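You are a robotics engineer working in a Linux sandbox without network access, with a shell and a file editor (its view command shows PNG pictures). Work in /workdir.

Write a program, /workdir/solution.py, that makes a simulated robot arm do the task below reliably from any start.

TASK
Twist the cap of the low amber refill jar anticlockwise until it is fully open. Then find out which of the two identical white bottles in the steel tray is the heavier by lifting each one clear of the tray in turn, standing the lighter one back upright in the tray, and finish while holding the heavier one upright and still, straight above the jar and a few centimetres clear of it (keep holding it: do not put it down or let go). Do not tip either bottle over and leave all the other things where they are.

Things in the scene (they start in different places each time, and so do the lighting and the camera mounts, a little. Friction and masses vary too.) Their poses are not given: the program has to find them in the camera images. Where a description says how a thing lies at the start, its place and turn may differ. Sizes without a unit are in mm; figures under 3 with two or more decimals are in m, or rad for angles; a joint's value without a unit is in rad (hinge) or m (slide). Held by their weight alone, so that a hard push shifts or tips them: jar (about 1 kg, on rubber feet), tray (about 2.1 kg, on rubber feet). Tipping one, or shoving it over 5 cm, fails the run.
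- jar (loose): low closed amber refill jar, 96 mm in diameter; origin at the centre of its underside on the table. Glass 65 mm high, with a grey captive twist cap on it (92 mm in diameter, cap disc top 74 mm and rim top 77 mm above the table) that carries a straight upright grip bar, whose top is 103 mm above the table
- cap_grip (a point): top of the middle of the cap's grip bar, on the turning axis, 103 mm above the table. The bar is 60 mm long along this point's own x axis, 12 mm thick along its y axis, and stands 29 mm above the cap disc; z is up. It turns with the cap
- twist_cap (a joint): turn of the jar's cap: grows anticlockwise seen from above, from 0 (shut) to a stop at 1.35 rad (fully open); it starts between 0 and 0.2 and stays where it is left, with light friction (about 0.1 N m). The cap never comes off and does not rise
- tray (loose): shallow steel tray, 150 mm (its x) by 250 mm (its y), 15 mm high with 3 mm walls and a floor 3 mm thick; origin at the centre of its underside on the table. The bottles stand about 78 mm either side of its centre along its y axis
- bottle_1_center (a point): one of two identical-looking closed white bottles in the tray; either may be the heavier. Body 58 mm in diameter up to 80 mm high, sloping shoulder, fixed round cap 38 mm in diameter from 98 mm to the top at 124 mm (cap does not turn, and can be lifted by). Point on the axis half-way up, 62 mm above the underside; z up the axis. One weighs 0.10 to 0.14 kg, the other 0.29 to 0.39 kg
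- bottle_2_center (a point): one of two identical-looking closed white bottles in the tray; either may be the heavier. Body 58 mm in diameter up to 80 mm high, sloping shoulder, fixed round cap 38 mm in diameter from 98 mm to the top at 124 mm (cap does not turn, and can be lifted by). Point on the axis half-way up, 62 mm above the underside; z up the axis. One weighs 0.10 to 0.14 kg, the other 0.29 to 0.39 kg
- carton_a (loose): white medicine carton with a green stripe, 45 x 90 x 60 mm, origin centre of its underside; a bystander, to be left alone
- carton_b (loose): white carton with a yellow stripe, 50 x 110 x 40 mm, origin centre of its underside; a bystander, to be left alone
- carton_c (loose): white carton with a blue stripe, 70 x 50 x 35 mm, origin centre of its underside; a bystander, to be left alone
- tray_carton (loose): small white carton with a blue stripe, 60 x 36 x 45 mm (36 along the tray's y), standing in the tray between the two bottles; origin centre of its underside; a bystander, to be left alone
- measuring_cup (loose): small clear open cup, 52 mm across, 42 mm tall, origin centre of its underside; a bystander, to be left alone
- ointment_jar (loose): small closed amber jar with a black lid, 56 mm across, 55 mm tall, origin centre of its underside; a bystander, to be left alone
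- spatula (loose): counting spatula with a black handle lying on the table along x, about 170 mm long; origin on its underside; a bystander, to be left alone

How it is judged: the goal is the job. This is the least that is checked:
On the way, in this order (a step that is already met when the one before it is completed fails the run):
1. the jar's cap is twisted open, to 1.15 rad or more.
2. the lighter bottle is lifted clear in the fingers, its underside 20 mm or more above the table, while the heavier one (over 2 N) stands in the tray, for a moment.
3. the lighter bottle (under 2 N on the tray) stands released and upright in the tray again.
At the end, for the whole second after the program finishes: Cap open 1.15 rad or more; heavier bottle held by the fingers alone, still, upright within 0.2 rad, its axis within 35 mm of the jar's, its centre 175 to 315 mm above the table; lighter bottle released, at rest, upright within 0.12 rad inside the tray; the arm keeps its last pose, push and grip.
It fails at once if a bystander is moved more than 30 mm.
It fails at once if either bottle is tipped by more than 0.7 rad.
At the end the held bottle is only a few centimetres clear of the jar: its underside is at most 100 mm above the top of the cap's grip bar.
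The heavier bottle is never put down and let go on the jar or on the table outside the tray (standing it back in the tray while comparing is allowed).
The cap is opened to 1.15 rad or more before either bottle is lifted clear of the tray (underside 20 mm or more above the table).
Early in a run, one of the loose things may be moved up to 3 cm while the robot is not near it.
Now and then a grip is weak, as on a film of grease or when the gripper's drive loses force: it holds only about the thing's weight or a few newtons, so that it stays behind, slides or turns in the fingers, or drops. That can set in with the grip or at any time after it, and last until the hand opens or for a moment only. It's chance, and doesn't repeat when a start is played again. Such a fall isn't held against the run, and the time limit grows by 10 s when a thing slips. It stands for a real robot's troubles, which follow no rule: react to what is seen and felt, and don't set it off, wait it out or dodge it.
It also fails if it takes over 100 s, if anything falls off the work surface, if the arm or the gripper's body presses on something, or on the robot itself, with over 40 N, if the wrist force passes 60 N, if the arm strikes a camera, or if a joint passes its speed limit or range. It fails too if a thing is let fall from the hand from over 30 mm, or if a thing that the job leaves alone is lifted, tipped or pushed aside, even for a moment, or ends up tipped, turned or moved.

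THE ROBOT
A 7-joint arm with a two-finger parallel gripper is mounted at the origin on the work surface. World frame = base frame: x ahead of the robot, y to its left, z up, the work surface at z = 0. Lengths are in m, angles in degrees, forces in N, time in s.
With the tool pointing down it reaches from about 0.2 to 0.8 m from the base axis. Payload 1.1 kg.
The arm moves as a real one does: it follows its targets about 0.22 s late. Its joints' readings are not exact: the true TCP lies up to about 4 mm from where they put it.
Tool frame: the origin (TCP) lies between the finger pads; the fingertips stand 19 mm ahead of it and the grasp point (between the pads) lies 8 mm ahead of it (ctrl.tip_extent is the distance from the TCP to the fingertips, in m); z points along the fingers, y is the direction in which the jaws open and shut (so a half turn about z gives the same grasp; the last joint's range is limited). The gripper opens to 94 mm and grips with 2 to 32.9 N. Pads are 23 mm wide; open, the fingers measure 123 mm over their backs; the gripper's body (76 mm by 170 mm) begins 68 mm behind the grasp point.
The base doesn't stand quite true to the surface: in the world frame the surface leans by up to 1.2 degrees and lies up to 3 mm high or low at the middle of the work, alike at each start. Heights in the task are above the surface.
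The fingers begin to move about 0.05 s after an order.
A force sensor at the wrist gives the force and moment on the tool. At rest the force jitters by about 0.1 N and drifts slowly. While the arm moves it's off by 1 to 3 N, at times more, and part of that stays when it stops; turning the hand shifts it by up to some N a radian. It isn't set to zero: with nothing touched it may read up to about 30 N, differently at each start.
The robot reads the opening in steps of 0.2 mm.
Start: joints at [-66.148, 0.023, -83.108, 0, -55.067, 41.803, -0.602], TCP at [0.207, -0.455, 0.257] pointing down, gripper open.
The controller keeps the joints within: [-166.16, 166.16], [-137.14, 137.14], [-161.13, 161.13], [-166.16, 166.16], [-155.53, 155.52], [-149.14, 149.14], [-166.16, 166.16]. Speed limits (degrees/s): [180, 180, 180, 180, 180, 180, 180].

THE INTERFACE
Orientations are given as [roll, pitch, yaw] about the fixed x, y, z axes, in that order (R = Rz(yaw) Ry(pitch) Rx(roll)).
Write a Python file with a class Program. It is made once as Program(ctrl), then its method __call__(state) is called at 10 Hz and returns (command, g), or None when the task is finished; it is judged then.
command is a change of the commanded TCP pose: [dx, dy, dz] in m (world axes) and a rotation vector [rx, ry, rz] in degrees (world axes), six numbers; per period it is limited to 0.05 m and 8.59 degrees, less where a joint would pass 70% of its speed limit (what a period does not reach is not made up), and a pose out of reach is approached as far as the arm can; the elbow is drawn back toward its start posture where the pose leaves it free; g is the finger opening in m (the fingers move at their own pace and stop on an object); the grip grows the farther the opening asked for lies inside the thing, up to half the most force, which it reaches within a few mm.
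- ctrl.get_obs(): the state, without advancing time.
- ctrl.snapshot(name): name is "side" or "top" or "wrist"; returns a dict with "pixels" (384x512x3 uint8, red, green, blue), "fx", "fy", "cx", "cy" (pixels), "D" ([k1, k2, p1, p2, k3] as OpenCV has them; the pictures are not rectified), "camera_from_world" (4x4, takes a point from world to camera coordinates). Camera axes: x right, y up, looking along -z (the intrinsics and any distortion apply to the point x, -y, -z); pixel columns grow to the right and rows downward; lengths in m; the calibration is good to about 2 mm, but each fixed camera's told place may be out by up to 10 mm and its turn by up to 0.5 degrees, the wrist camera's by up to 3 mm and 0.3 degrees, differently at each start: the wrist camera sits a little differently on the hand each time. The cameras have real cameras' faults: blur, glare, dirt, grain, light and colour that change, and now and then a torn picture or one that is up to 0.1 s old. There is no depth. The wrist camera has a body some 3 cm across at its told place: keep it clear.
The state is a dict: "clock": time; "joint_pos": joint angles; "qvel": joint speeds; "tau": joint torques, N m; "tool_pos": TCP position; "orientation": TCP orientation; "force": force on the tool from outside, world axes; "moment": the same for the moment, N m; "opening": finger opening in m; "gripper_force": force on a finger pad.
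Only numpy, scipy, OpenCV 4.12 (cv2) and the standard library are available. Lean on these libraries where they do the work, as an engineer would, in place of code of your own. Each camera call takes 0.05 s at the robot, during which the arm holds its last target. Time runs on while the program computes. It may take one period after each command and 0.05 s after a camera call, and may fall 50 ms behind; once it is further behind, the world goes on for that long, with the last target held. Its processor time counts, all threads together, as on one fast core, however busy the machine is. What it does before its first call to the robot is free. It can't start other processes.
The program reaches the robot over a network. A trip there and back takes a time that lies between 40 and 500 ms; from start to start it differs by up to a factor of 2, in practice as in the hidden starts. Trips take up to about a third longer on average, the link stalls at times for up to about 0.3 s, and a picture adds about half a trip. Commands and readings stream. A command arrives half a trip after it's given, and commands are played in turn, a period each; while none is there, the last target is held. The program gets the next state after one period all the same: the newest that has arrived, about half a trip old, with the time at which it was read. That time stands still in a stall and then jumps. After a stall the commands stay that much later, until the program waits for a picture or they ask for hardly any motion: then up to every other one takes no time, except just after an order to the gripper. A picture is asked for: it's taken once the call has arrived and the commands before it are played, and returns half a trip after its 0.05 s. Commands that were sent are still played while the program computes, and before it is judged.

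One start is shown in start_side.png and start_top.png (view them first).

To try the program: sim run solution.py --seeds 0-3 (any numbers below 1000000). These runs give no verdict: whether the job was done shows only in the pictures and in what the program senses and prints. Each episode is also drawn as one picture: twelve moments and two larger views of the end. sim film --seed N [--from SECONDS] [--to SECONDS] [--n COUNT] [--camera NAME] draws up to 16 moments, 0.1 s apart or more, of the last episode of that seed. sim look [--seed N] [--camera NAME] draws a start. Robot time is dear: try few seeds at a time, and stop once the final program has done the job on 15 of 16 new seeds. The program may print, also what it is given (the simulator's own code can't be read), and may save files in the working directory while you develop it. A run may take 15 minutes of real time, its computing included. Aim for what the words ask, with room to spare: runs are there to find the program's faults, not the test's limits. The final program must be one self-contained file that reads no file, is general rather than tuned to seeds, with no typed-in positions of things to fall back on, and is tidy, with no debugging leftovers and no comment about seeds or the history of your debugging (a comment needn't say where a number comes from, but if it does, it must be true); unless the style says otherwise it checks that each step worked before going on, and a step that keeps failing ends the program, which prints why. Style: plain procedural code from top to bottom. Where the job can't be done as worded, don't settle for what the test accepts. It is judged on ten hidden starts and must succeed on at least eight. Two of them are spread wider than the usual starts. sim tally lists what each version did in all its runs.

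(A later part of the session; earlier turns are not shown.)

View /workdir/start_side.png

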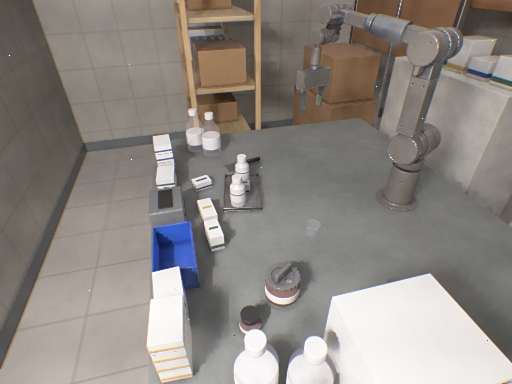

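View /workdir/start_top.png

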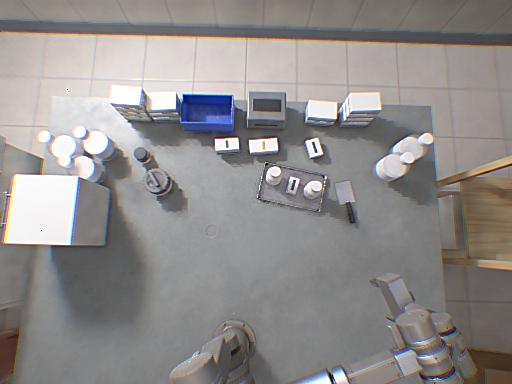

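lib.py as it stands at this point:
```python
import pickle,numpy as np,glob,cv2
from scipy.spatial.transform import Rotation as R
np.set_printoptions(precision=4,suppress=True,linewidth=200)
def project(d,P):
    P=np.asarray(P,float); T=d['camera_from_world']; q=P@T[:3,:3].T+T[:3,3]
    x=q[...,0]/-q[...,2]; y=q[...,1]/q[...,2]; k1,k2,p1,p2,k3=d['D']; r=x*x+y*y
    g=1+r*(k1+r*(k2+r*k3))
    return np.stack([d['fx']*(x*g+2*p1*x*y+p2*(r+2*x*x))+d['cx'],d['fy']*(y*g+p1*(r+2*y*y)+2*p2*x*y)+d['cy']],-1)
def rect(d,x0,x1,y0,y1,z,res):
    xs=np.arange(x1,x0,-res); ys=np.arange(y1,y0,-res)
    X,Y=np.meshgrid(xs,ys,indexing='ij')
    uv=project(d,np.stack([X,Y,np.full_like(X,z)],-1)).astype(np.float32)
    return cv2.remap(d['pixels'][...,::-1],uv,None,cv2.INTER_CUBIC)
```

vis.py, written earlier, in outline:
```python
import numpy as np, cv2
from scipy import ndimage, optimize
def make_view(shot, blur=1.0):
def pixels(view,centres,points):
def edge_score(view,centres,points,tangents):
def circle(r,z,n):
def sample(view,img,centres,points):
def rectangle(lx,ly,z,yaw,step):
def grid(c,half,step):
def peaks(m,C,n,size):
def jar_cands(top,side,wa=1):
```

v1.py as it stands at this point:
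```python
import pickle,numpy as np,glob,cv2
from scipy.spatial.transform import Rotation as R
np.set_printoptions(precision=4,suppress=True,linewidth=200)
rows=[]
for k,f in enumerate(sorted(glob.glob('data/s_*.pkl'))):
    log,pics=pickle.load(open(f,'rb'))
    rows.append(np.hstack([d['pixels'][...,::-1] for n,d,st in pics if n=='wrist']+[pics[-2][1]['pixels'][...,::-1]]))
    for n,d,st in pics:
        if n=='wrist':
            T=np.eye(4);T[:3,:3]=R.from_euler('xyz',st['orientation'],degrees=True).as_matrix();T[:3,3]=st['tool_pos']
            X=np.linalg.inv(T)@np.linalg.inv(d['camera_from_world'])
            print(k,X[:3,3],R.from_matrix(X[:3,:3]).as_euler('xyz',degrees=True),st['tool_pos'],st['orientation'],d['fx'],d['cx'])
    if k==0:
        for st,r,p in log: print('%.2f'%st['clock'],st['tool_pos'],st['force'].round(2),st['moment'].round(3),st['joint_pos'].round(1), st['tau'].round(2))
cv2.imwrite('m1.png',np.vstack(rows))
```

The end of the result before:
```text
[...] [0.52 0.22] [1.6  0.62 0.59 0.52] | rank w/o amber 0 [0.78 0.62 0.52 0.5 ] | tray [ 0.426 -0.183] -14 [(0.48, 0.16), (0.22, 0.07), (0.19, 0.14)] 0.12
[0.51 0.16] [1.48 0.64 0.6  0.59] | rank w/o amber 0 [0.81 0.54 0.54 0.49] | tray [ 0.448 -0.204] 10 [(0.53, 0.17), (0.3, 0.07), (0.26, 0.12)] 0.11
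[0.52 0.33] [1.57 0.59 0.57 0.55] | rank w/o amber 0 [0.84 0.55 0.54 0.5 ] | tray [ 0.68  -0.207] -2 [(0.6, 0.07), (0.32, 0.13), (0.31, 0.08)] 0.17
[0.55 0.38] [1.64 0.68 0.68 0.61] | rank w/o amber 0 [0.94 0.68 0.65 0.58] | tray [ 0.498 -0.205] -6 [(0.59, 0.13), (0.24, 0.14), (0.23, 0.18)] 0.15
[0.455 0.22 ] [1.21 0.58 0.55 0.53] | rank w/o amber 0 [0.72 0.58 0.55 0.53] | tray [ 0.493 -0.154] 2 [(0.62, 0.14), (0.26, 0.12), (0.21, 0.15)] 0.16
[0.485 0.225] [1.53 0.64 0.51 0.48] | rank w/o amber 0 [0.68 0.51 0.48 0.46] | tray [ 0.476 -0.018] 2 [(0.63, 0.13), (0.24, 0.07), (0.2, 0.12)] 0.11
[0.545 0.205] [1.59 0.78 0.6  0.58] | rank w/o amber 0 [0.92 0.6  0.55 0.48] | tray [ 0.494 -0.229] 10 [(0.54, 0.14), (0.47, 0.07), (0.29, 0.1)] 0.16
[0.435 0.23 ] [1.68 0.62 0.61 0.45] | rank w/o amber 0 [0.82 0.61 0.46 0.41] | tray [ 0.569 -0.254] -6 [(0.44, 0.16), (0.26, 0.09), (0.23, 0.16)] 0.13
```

```bash
cd /workdir; cat > t3.py <<'E'
from lib import *
from vis import *
import time
def fit(views,model,guess,half,step=0.002):
    def sc(G): return sum(edge_score(v,G,*model(v,guess)).mean(1) for v in views)/len(views)
    G=grid(guess,half,step); p=G[sc(G).argmax()]
    guess=p
    r=optimize.minimize(lambda q:-sc(q[None])[0],p,method='Nelder-Mead',options=dict(initial_simplex=p+np.r_[np.zeros((1,3)),np.diag([.001,.001,.004])],xatol=5e-5,fatol=1e-4))
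    return r.x,-r.fun
ims=[]
for f in sorted(glob.glob('data/s_*.pkl')):
    log,pics=pickle.load(open(f,'rb'))
    top=make_view(pics[0][1],0.8); side=make_view(pics[1][1],0.8)
    p=jar_cands(top,side)[0][0]
    w=make_view(pics[3][1],1.0)
    def jm(v,g):
        a,b=circle(.046,.077,90),circle(.032,.077,70); return np.r_[a[0],b[0]],np.r_[a[1],b[1]]
    q,s=fit([w],jm,p,0.05)
    q1,s1=fit([w],lambda v,g:circle(.046,.077,90),q,0.002)
    print(p,q,s,q1,s1)
    rs=np.arange(.026,.052,.0005)
    print(np.array([edge_score(w,q1,*circle(r,.077,90)).mean() for r in rs]).round(2))
    angs=np.radians(np.arange(-90,90,1.))
    e=np.array([edge_score(w,q1,*rectangle(.06,.012,.103,a,.002)).mean() for a in angs]); a=angs[e.argmax()]
    print('bar',np.degrees(a),e.max(),np.sort(e[abs(angs-a)>.3])[-1])
    im=cv2.resize(w['rgb'][...,::-1].astype(np.uint8),None,fx=4,fy=4,interpolation=cv2.INTER_CUBIC)
    u,v=pixels(w,q1,np.r_[jm(0,0)[0],rectangle(.06,.012,.103,a,.002)[0]])
    for x,y in zip(u[0],v[0]): cv2.circle(im,(int(x*4+2),int(y*4+2)),1,(0,0,255),-1)
    cx,cy=int(u.mean()*4),max(int(v.mean()*4),250); ims.append(im[cy-250:cy+250,cx-250:cx+250])
cv2.imwrite('m1.png',np.hstack(ims))
E
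python3 t3.py
```

View /workdir/m1.png

```text
[0.455 0.22  0.   ] [ 0.4494  0.1967 -0.0016] 0.3697231709957123 [ 0.449   0.1964 -0.0045] 0.3269900977611542
[-0.03 -0.03 -0.01  0.03  0.06  0.07  0.08  0.12  0.17  0.24  0.29  0.35  0.41  0.45  0.44  0.41  0.39  0.41  0.45  0.47  0.46  0.45  0.41  0.35  0.29  0.22  0.16  0.12  0.1   0.09  0.07  0.06  0.05
  0.05  0.07  0.09  0.11  0.16  0.24  0.3   0.33  0.3   0.26  0.22  0.2   0.19  0.18  0.18  0.17  0.15  0.13  0.1 ]
bar -18.0 0.5239613 0.23592848
[0.485 0.225 0.   ] [0.5147 0.219  0.0024] 0.30137044191360474 [ 0.5146  0.2189 -0.0006] 0.22715313732624054
[ 0.06  0.09  0.1   0.11  0.14  0.16  0.21  0.28  0.34  0.38  0.41  0.42  0.41  0.38  0.36  0.3   0.27  0.29  0.29  0.26  0.22  0.18  0.13  0.07  0.01 -0.02 -0.01  0.    0.01  0.    0.    0.01  0.04
  0.08  0.12  0.15  0.18  0.2   0.21  0.21  0.23  0.2   0.16  0.11  0.09  0.09  0.09  0.1   0.1   0.09  0.07  0.06]
bar 6.000000000000001 0.3825208 0.17297205
[0.545 0.205 0.   ] [ 0.5452  0.1894 -0.0065] 0.22309169173240662 [ 0.5451  0.1892 -0.0085] 0.1943741738796234
[0.07 0.05 0.04 0.06 0.09 0.13 0.17 0.19 0.17 0.19 0.23 0.25 0.26 0.25 0.24 0.21 0.2  0.19 0.18 0.18 0.16 0.14 0.16 0.17 0.17 0.17 0.17 0.16 0.16 0.15 0.14 0.13 0.13 0.13 0.13 0.13 0.14 0.16 0.18
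 0.19 0.19 0.18 0.15 0.11 0.09 0.09 0.09 0.09 0.09 0.07 0.06 0.06]
bar 32.0 0.18714343 0.1190891
[0.435 0.23  0.   ] [0.4399 0.2327 0.009 ] 0.44521427154541016 [0.4386 0.234  0.0022] 0.380972295999527
[-0.03  0.02  0.09  0.17  0.23  0.26  0.27  0.27  0.27  0.27  0.3   0.36  0.43  0.54  0.62  0.63  0.59  0.49  0.38  0.3   0.21  0.15  0.13  0.14  0.15  0.15  0.15  0.15  0.16  0.16  0.16  0.16  0.15
  0.14  0.13  0.14  0.18  0.23  0.3   0.36  0.38  0.35  0.32  0.28  0.25  0.22  0.18  0.15  0.12  0.09  0.05  0.02]
bar -29.999999999999996 0.6519112 0.23436134
```

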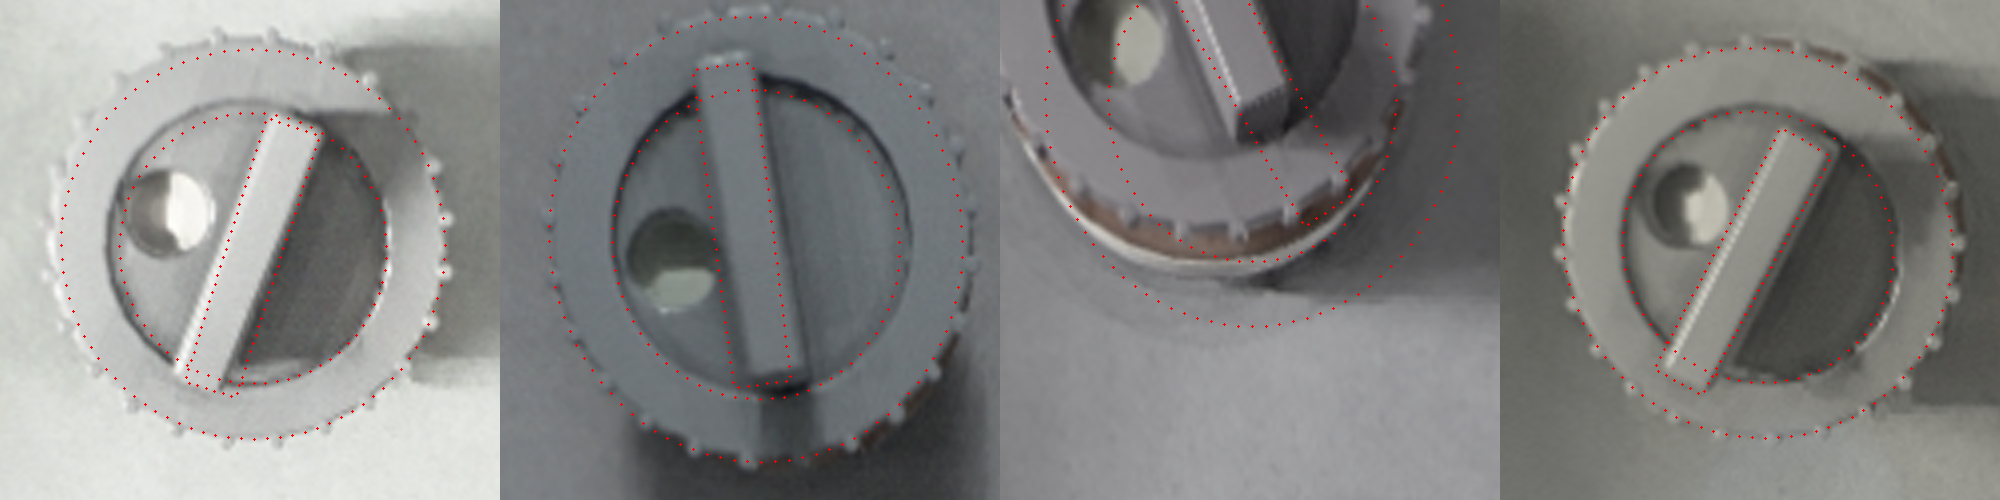

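```bash
cd /workdir; cat > probe3_tail.py <<'E'
import pickle,time
from scipy.spatial.transform import Rotation as R
def down(yaw): return R.from_euler('xyz',[180,0,yaw],degrees=True)
class Program:
    def __init__(s, ctrl):
        s.c=ctrl; s.gen=None; s.log=[]; s.pics=[]
    def snap(s,n):
        d=s.c.snapshot(n); s.pics.append((n,d,s.c.get_obs())); return d
    def move(s,p,yaw,T):
        p=np.array(p); n=int(T*10); dp=p-s.p; dr=(down(yaw)*s.r.inv()).as_rotvec(degrees=True)
        u=np.linspace(0,1,n+1); u=np.diff(u*u*(3-2*u))
        for k in u: yield np.r_[dp*k,dr*k],0.094
        s.p=p; s.r=down(yaw)
    def wait(s,T):
        for _ in range(int(T*10)): yield np.zeros(6),0.094
    def look(s,eye,yaw,T):
        yield from s.move(np.array(eye)-down(yaw).apply([-0.0734,-0.01,-0.133]),yaw,T); yield from s.wait(0.5); s.snap('wrist')
    def run(s):
        s.p=s.st['tool_pos'].copy(); s.r=R.from_euler('xyz',s.st['orientation'],degrees=True)
        top=make_view(s.snap('top'),.8); side=make_view(s.snap('side'),.8)
        j=jar_cands(top,side)[0][0]; _,_,ty,t=tray_cands(top)[0]; ax=np.array([-np.sin(ty),np.cos(ty),0])
        yield from s.look(t-.078*ax+[0,0,.35],180,2.0)
        yield from s.look(t+[0,0,.35],180,0.8)
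        yield from s.look(t+.078*ax+[0,0,.35],180,0.8)
        yield from s.look(j+[0,-.1,.31],180,1.5)
        yield from s.look(j+[0,0,.31],180,0.8)
        yield from s.look(j+[0,0,.31],270,1.7)
        pickle.dump((s.log,s.pics),open('data/w_%d.pkl'%(time.time()*1e6),'wb'))
    def __call__(s, st):
        s.st=st
        if s.gen is None: s.gen=s.run()
        r=next(s.gen,None); s.log.append((st,r,s.p)); return r
E
cat vis.py probe3_tail.py > probe3.py; sim run probe3.py --seeds 0-1 | grep -v drawn;  sim run probe3.py --seeds 10-13 | grep -v drawn
python3 -c "
from lib import *
rows=[]
for f in sorted(glob.glob('data/w_*.pkl')):
    log,pics=pickle.load(open(f,'rb'))
    rows.append(np.hstack([d['pixels'][:230,30:480,::-1] for n,d,st in pics[2:]]))
    print([round(st['force'][2],2) for n,d,st in pics])
m=np.vstack(rows); cv2.imwrite('m1.png',m[:,:1350]); cv2.imwrite('m2.png',m[:,1350:])
"
```

View /workdir/m1.png

View /workdir/m2.png

```text
seed 0: ran (13.6 s, 0.39 s of it while the program computed)
  peaks (forces smoothed over 0.04 s; joint_speed as a share of its limit): {'wrist_N': 0.56, 'joint_speed': 0.49}
seed 1: ran (13.43 s, 0.25 s of it while the program computed)
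  peaks (forces smoothed over 0.04 s; joint_speed as a share of its limit): {'wrist_N': 0.71, 'joint_speed': 0.49}
2 run
seed 10: ran (14.18 s, 0.8 s of it while the program computed)
  peaks (forces smoothed over 0.04 s; joint_speed as a share of its limit): {'wrist_N': 0.57, 'joint_speed': 0.46}
seed 11: ran (13.96 s, 0.79 s of it while the program computed)
  peaks (forces smoothed over 0.04 s; joint_speed as a share of its limit): {'wrist_N': 0.62, 'joint_speed': 0.49}
seed 12: ran (14.12 s, 0.47 s of it while the program computed)
  peaks (forces smoothed over 0.04 s; joint_speed as a share of its limit): {'wrist_N': 0.54, 'joint_speed': 0.48}
seed 13: ran (14.65 s, 1.22 s of it while the program computed)
  peaks (forces smoothed over 0.04 s; joint_speed as a share of its limit): {'wrist_N': 0.66, 'joint_speed': 0.48}
4 run
[np.float64(-7.81), np.float64(-7.85), np.float64(-7.87), np.float64(-7.81), np.float64(-7.77), np.float64(-7.67), np.float64(-7.74), np.float64(-7.66)]
[np.float64(-2.05), np.float64(-2.02), np.float64(-2.13), np.float64(-1.99), np.float64(-2.04), np.float64(-1.94), np.float64(-1.68), np.float64(-2.15)]
[np.float64(-1.52), np.float64(-1.59), np.float64(-1.5), np.float64(-1.53), np.float64(-1.48), np.float64(-1.49), np.float64(-1.65), np.float64(-1.49)]
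[np.float64(-2.75), np.float64(-2.77), np.float64(-2.74), np.float64(-2.68), np.float64(-2.71), np.float64(-2.76), np.float64(-2.74), np.float64(-2.75)]
[np.float64(2.93), np.float64(3.03), np.float64(2.81), np.float64(2.84), np.float64(3.17), np.float64(2.86), np.float64(2.91), np.float64(3.07)]
[np.float64(4.72), np.float64(4.59), np.float64(4.81), np.float64(4.61), np.float64(4.62), np.float64(4.7), np.float64(4.44), np.float64(4.78)]
```

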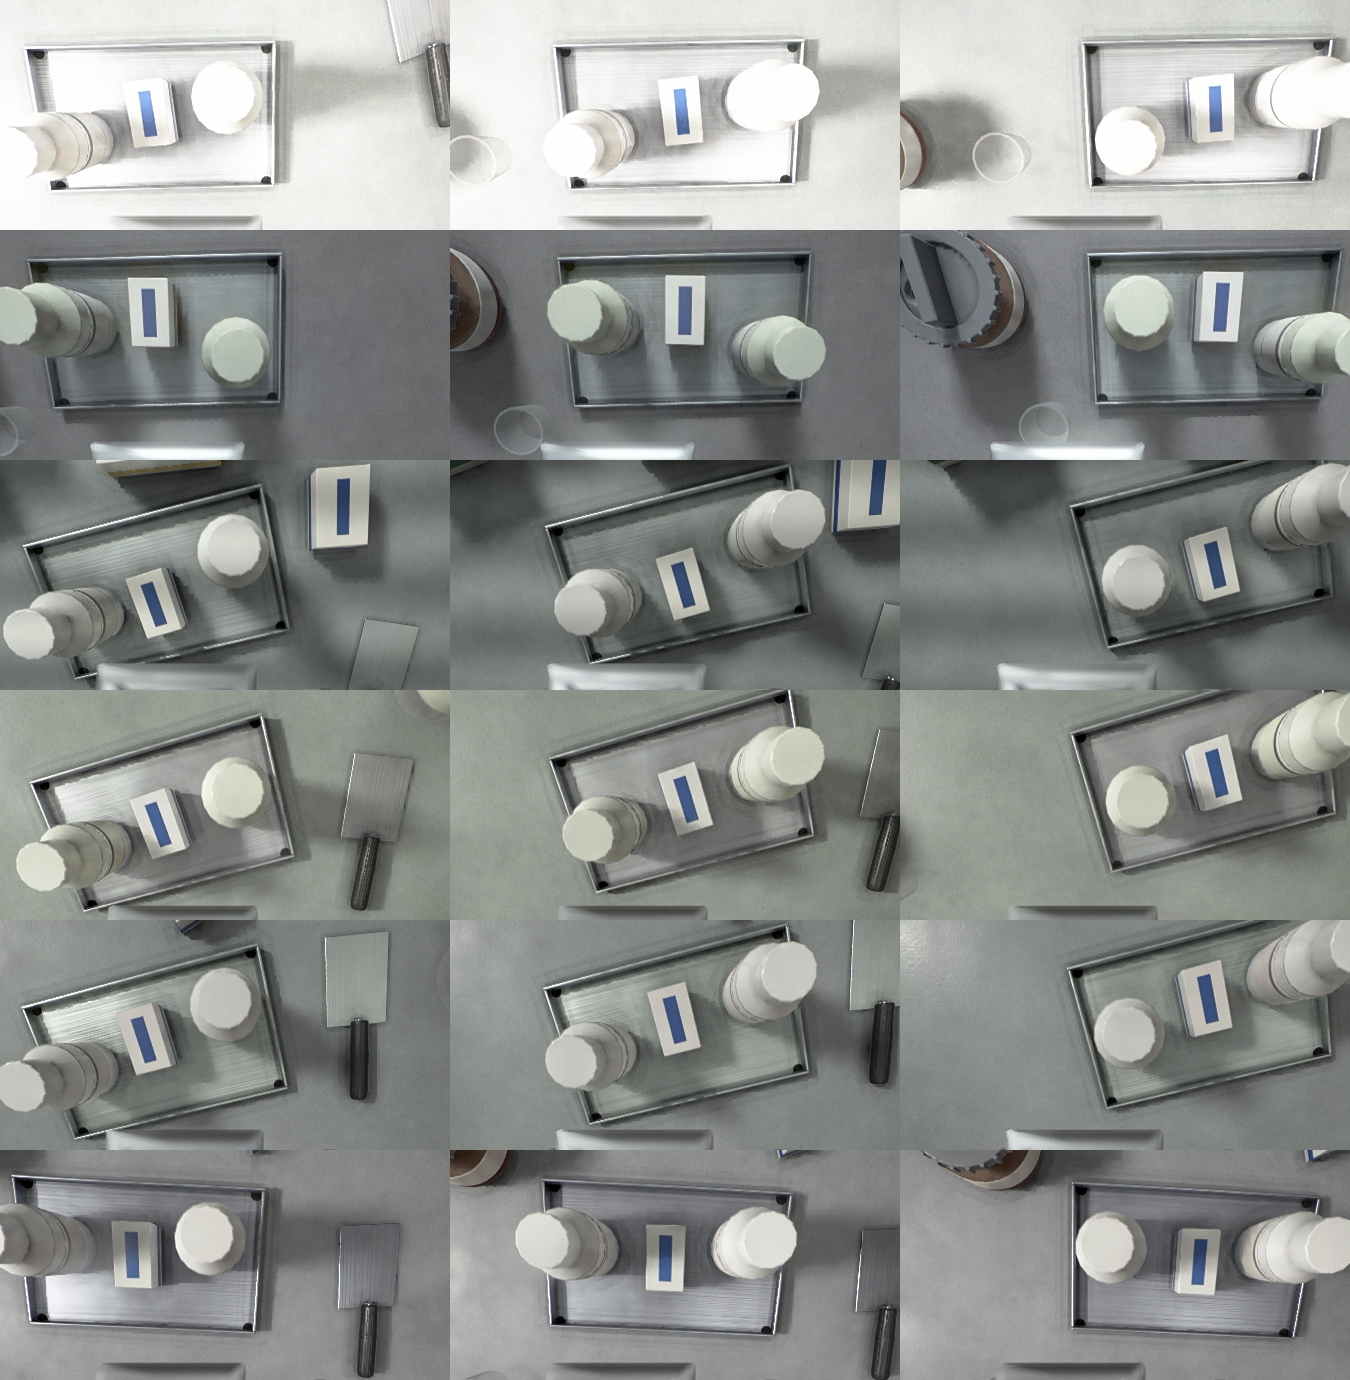

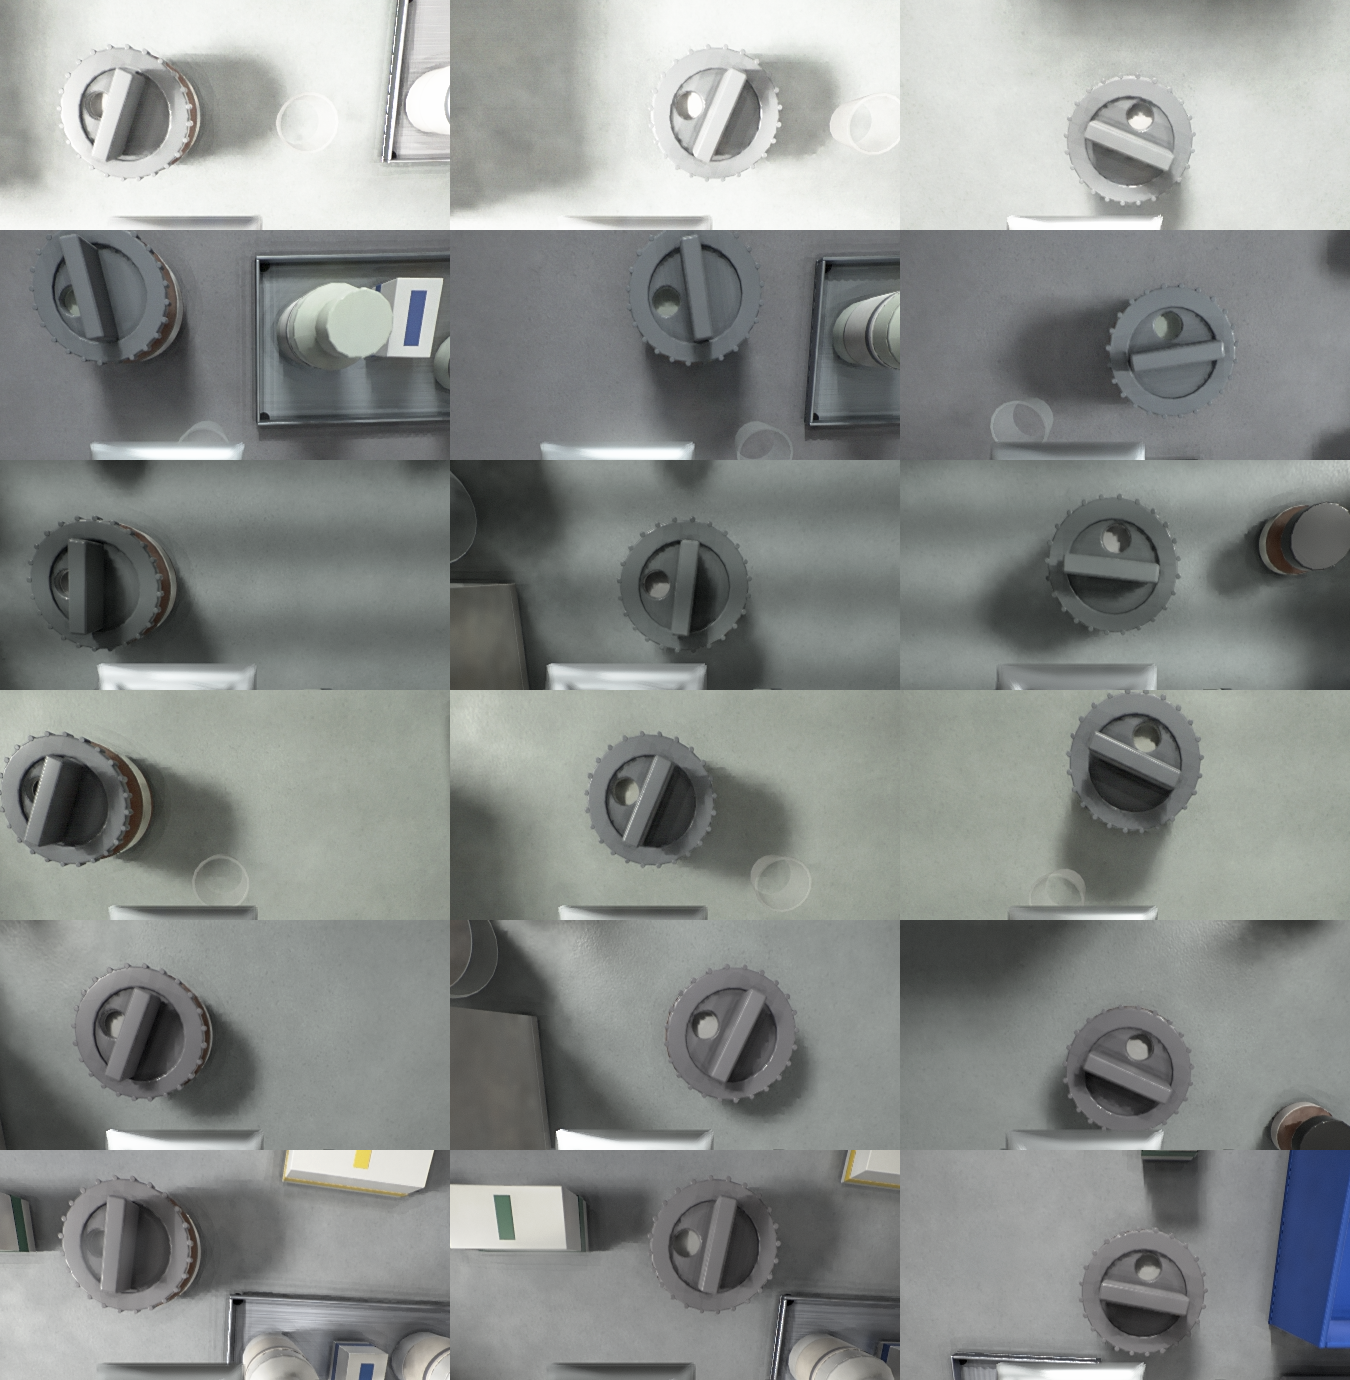

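```bash
cd /workdir; cat > t4.py <<'E'
from lib import *
from vis import *
def nm(f,p,steps):
    r=optimize.minimize(lambda q:-f(q),p,method='Nelder-Mead',options=dict(initial_simplex=p+np.r_[np.zeros((1,len(p))),np.diag(steps)],xatol=5e-5,fatol=1e-4))
    return r.x,-r.fun
def cat(*m): return np.concatenate([a[0] for a in m]),np.concatenate([a[1] for a in m])
ims=[]
for f in sorted(glob.glob('data/w_*.pkl')):
    log,pics=pickle.load(open(f,'rb'))
    top=make_view(pics[0][1],0.8); side=make_view(pics[1][1],0.8)
    p=jar_cands(top,side)[0][0]
    V=[make_view(pics[i][1],1.0) for i in (5,6,7)]
    print(f[-8:],p)
    row=[]
    for w in V:
        best=[]
        for dz in np.arange(-.012,.0121,.004):
            G=grid(p+[0,0,dz],.05,.002); e=edge_score(w,G,*cat(circle(.046,.077,50),circle(.032,.077,70))).mean(1); best.append((e.max(),G[e.argmax()]))
        q=max(best,key=lambda b:b[0])[1]
        angs=np.radians(np.arange(-90,90,2.))
        a=angs[np.argmax([edge_score(w,q,*rectangle(.06,.012,.103,a,.002)).mean() for a in angs])]
        m=lambda a:cat(circle(.046,.077,90),circle(.032,.077,90),rectangle(.06,.012,.103,a,.002))
        x,s=nm(lambda x:edge_score(w,x[:3],*m(x[3])).mean(),np.r_[q,a],[.001,.001,.003,.02])
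        print('  ',x[:3]*1000,np.degrees(x[3]).round(1),round(s,2))
        im=cv2.resize(w['rgb'][...,::-1].astype(np.uint8),None,fx=2.3,fy=2.3,interpolation=cv2.INTER_CUBIC)
        u,v=pixels(w,x[:3],m(x[3])[0])
        for X_,Y_ in zip(u[0,::2],v[0,::2]): im[int(max(Y_,0)*2.3+1.15),int(X_*2.3+1.15)]=(0,0,255)
        cx,cy=int(u.mean()*2.3),max(int(v.mean()*2.3),170); row.append(im[cy-170:cy+170,cx-170:cx+170])
        if w is V[1]: x1=x
    ims.append(np.vstack(row))
    x,s=nm(lambda x:sum(edge_score(w,x[:3],*circle(x[3],.077,120)).mean() for w in V[:2]),np.r_[x1[:3],.032],[.001,.001,.003,.001]); print('   inner',x*1000,s)
    x,s=nm(lambda x:sum(edge_score(w,x[:3],*circle(x[3],.077,120)).mean() for w in V[:2]),np.r_[x1[:3],.046],[.001,.001,.003,.001]); print('   outer',x*1000,s)
    x,s=nm(lambda x:sum(edge_score(w,x[:3],*m(x[3])).mean() for w in V[:2]),x1,[.001,.001,.003,.02]); print('   all  ',x[:3]*1000,s)
cv2.imwrite('m1.png',np.hstack(ims))
E
python3 t4.py
```

View /workdir/m1.png

```text
8934.pkl [0.455 0.22  0.   ]
   [451.5946 195.4134  12.4867] -21.8 0.46
   [452.2591 197.6913  10.8097] -22.9 0.5
   [451.9761 197.9734   9.2351] -22.3 0.51
   inner [451.5408 197.5724   9.1354  32.6724] 1.4493560791015625
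   outer [452.5722 198.2312   7.8881  44.9351] 0.540729820728302
   all   [451.8769 197.474    7.2789] 0.9186683297157288
7616.pkl [0.485 0.225 0.   ]
   [515.9461 215.1704  11.234 ] 10.7 0.34
   [515.0428 216.8769   9.1928] 9.7 0.38
   [513.44   215.1782  11.3416] 8.6 0.39
   inner [515.9921 217.0061   7.3821  32.615 ] 1.1497619152069092
   outer [515.3222 217.2674  12.8297  45.5396] 0.3227146863937378
   all   [516.2894 216.5146   6.1559] 0.6912769079208374
8170.pkl [0.575 0.35  0.   ]
   [564.4569 347.0481  14.2708] -7.3 0.36
   [563.7067 349.0645  11.4573] -6.1 0.42
   [560.6775 351.28    12.1935] -6.5 0.43
   inner [563.8197 349.2408  10.898   32.751 ] 1.0734341144561768
   outer [563.5622 349.8678  10.1902  45.4937] 0.5301403999328613
   all   [563.7649 349.0457  11.0837] 0.7306378483772278
1102.pkl [0.47 0.13 0.  ]
   [469.6031 149.476   11.7509] -26.5 0.42
   [468.3348 153.5436   6.5566] -23.5 0.45
   [470.6142 153.3985   7.3659] -24.8 0.45
   inner [469.2559 153.4865   6.0501  32.7338] 1.223942756652832
   outer [469.0574 154.333    5.1114  45.5404] 0.5649753212928772
   all   [468.4134 153.6422   4.9546] 0.83367919921875
9876.pkl [0.55 0.37 0.  ]
   [547.6334 334.7846  11.677 ] -23.9 0.46
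   [546.1743 336.6903  10.9516] -24.0 0.5
   [546.2392 340.2832  10.7212] -23.5 0.49
   inner [546.8229 336.2908  10.1158  32.7076] 1.2970584630966187
   outer [546.5056 337.0697   8.7822  45.708 ] 0.7293943762779236
   all   [545.877  336.4847   9.6586] 0.9107097387313843
4089.pkl [0.67 0.09 0.  ]
   [679.2446  66.2122   6.8387] -11.0 0.4
   [679.0475  68.333    5.3639] -11.8 0.45
   [676.9188  66.0936   6.1443] -11.1 0.47
   inner [679.0858  67.8427   4.4736  32.505 ] 1.1974897384643555
   outer [679.5673  68.5203   8.1397  45.7595] 0.3930822014808655
   all   [678.934   67.9813   3.0618] 0.8072165250778198
```

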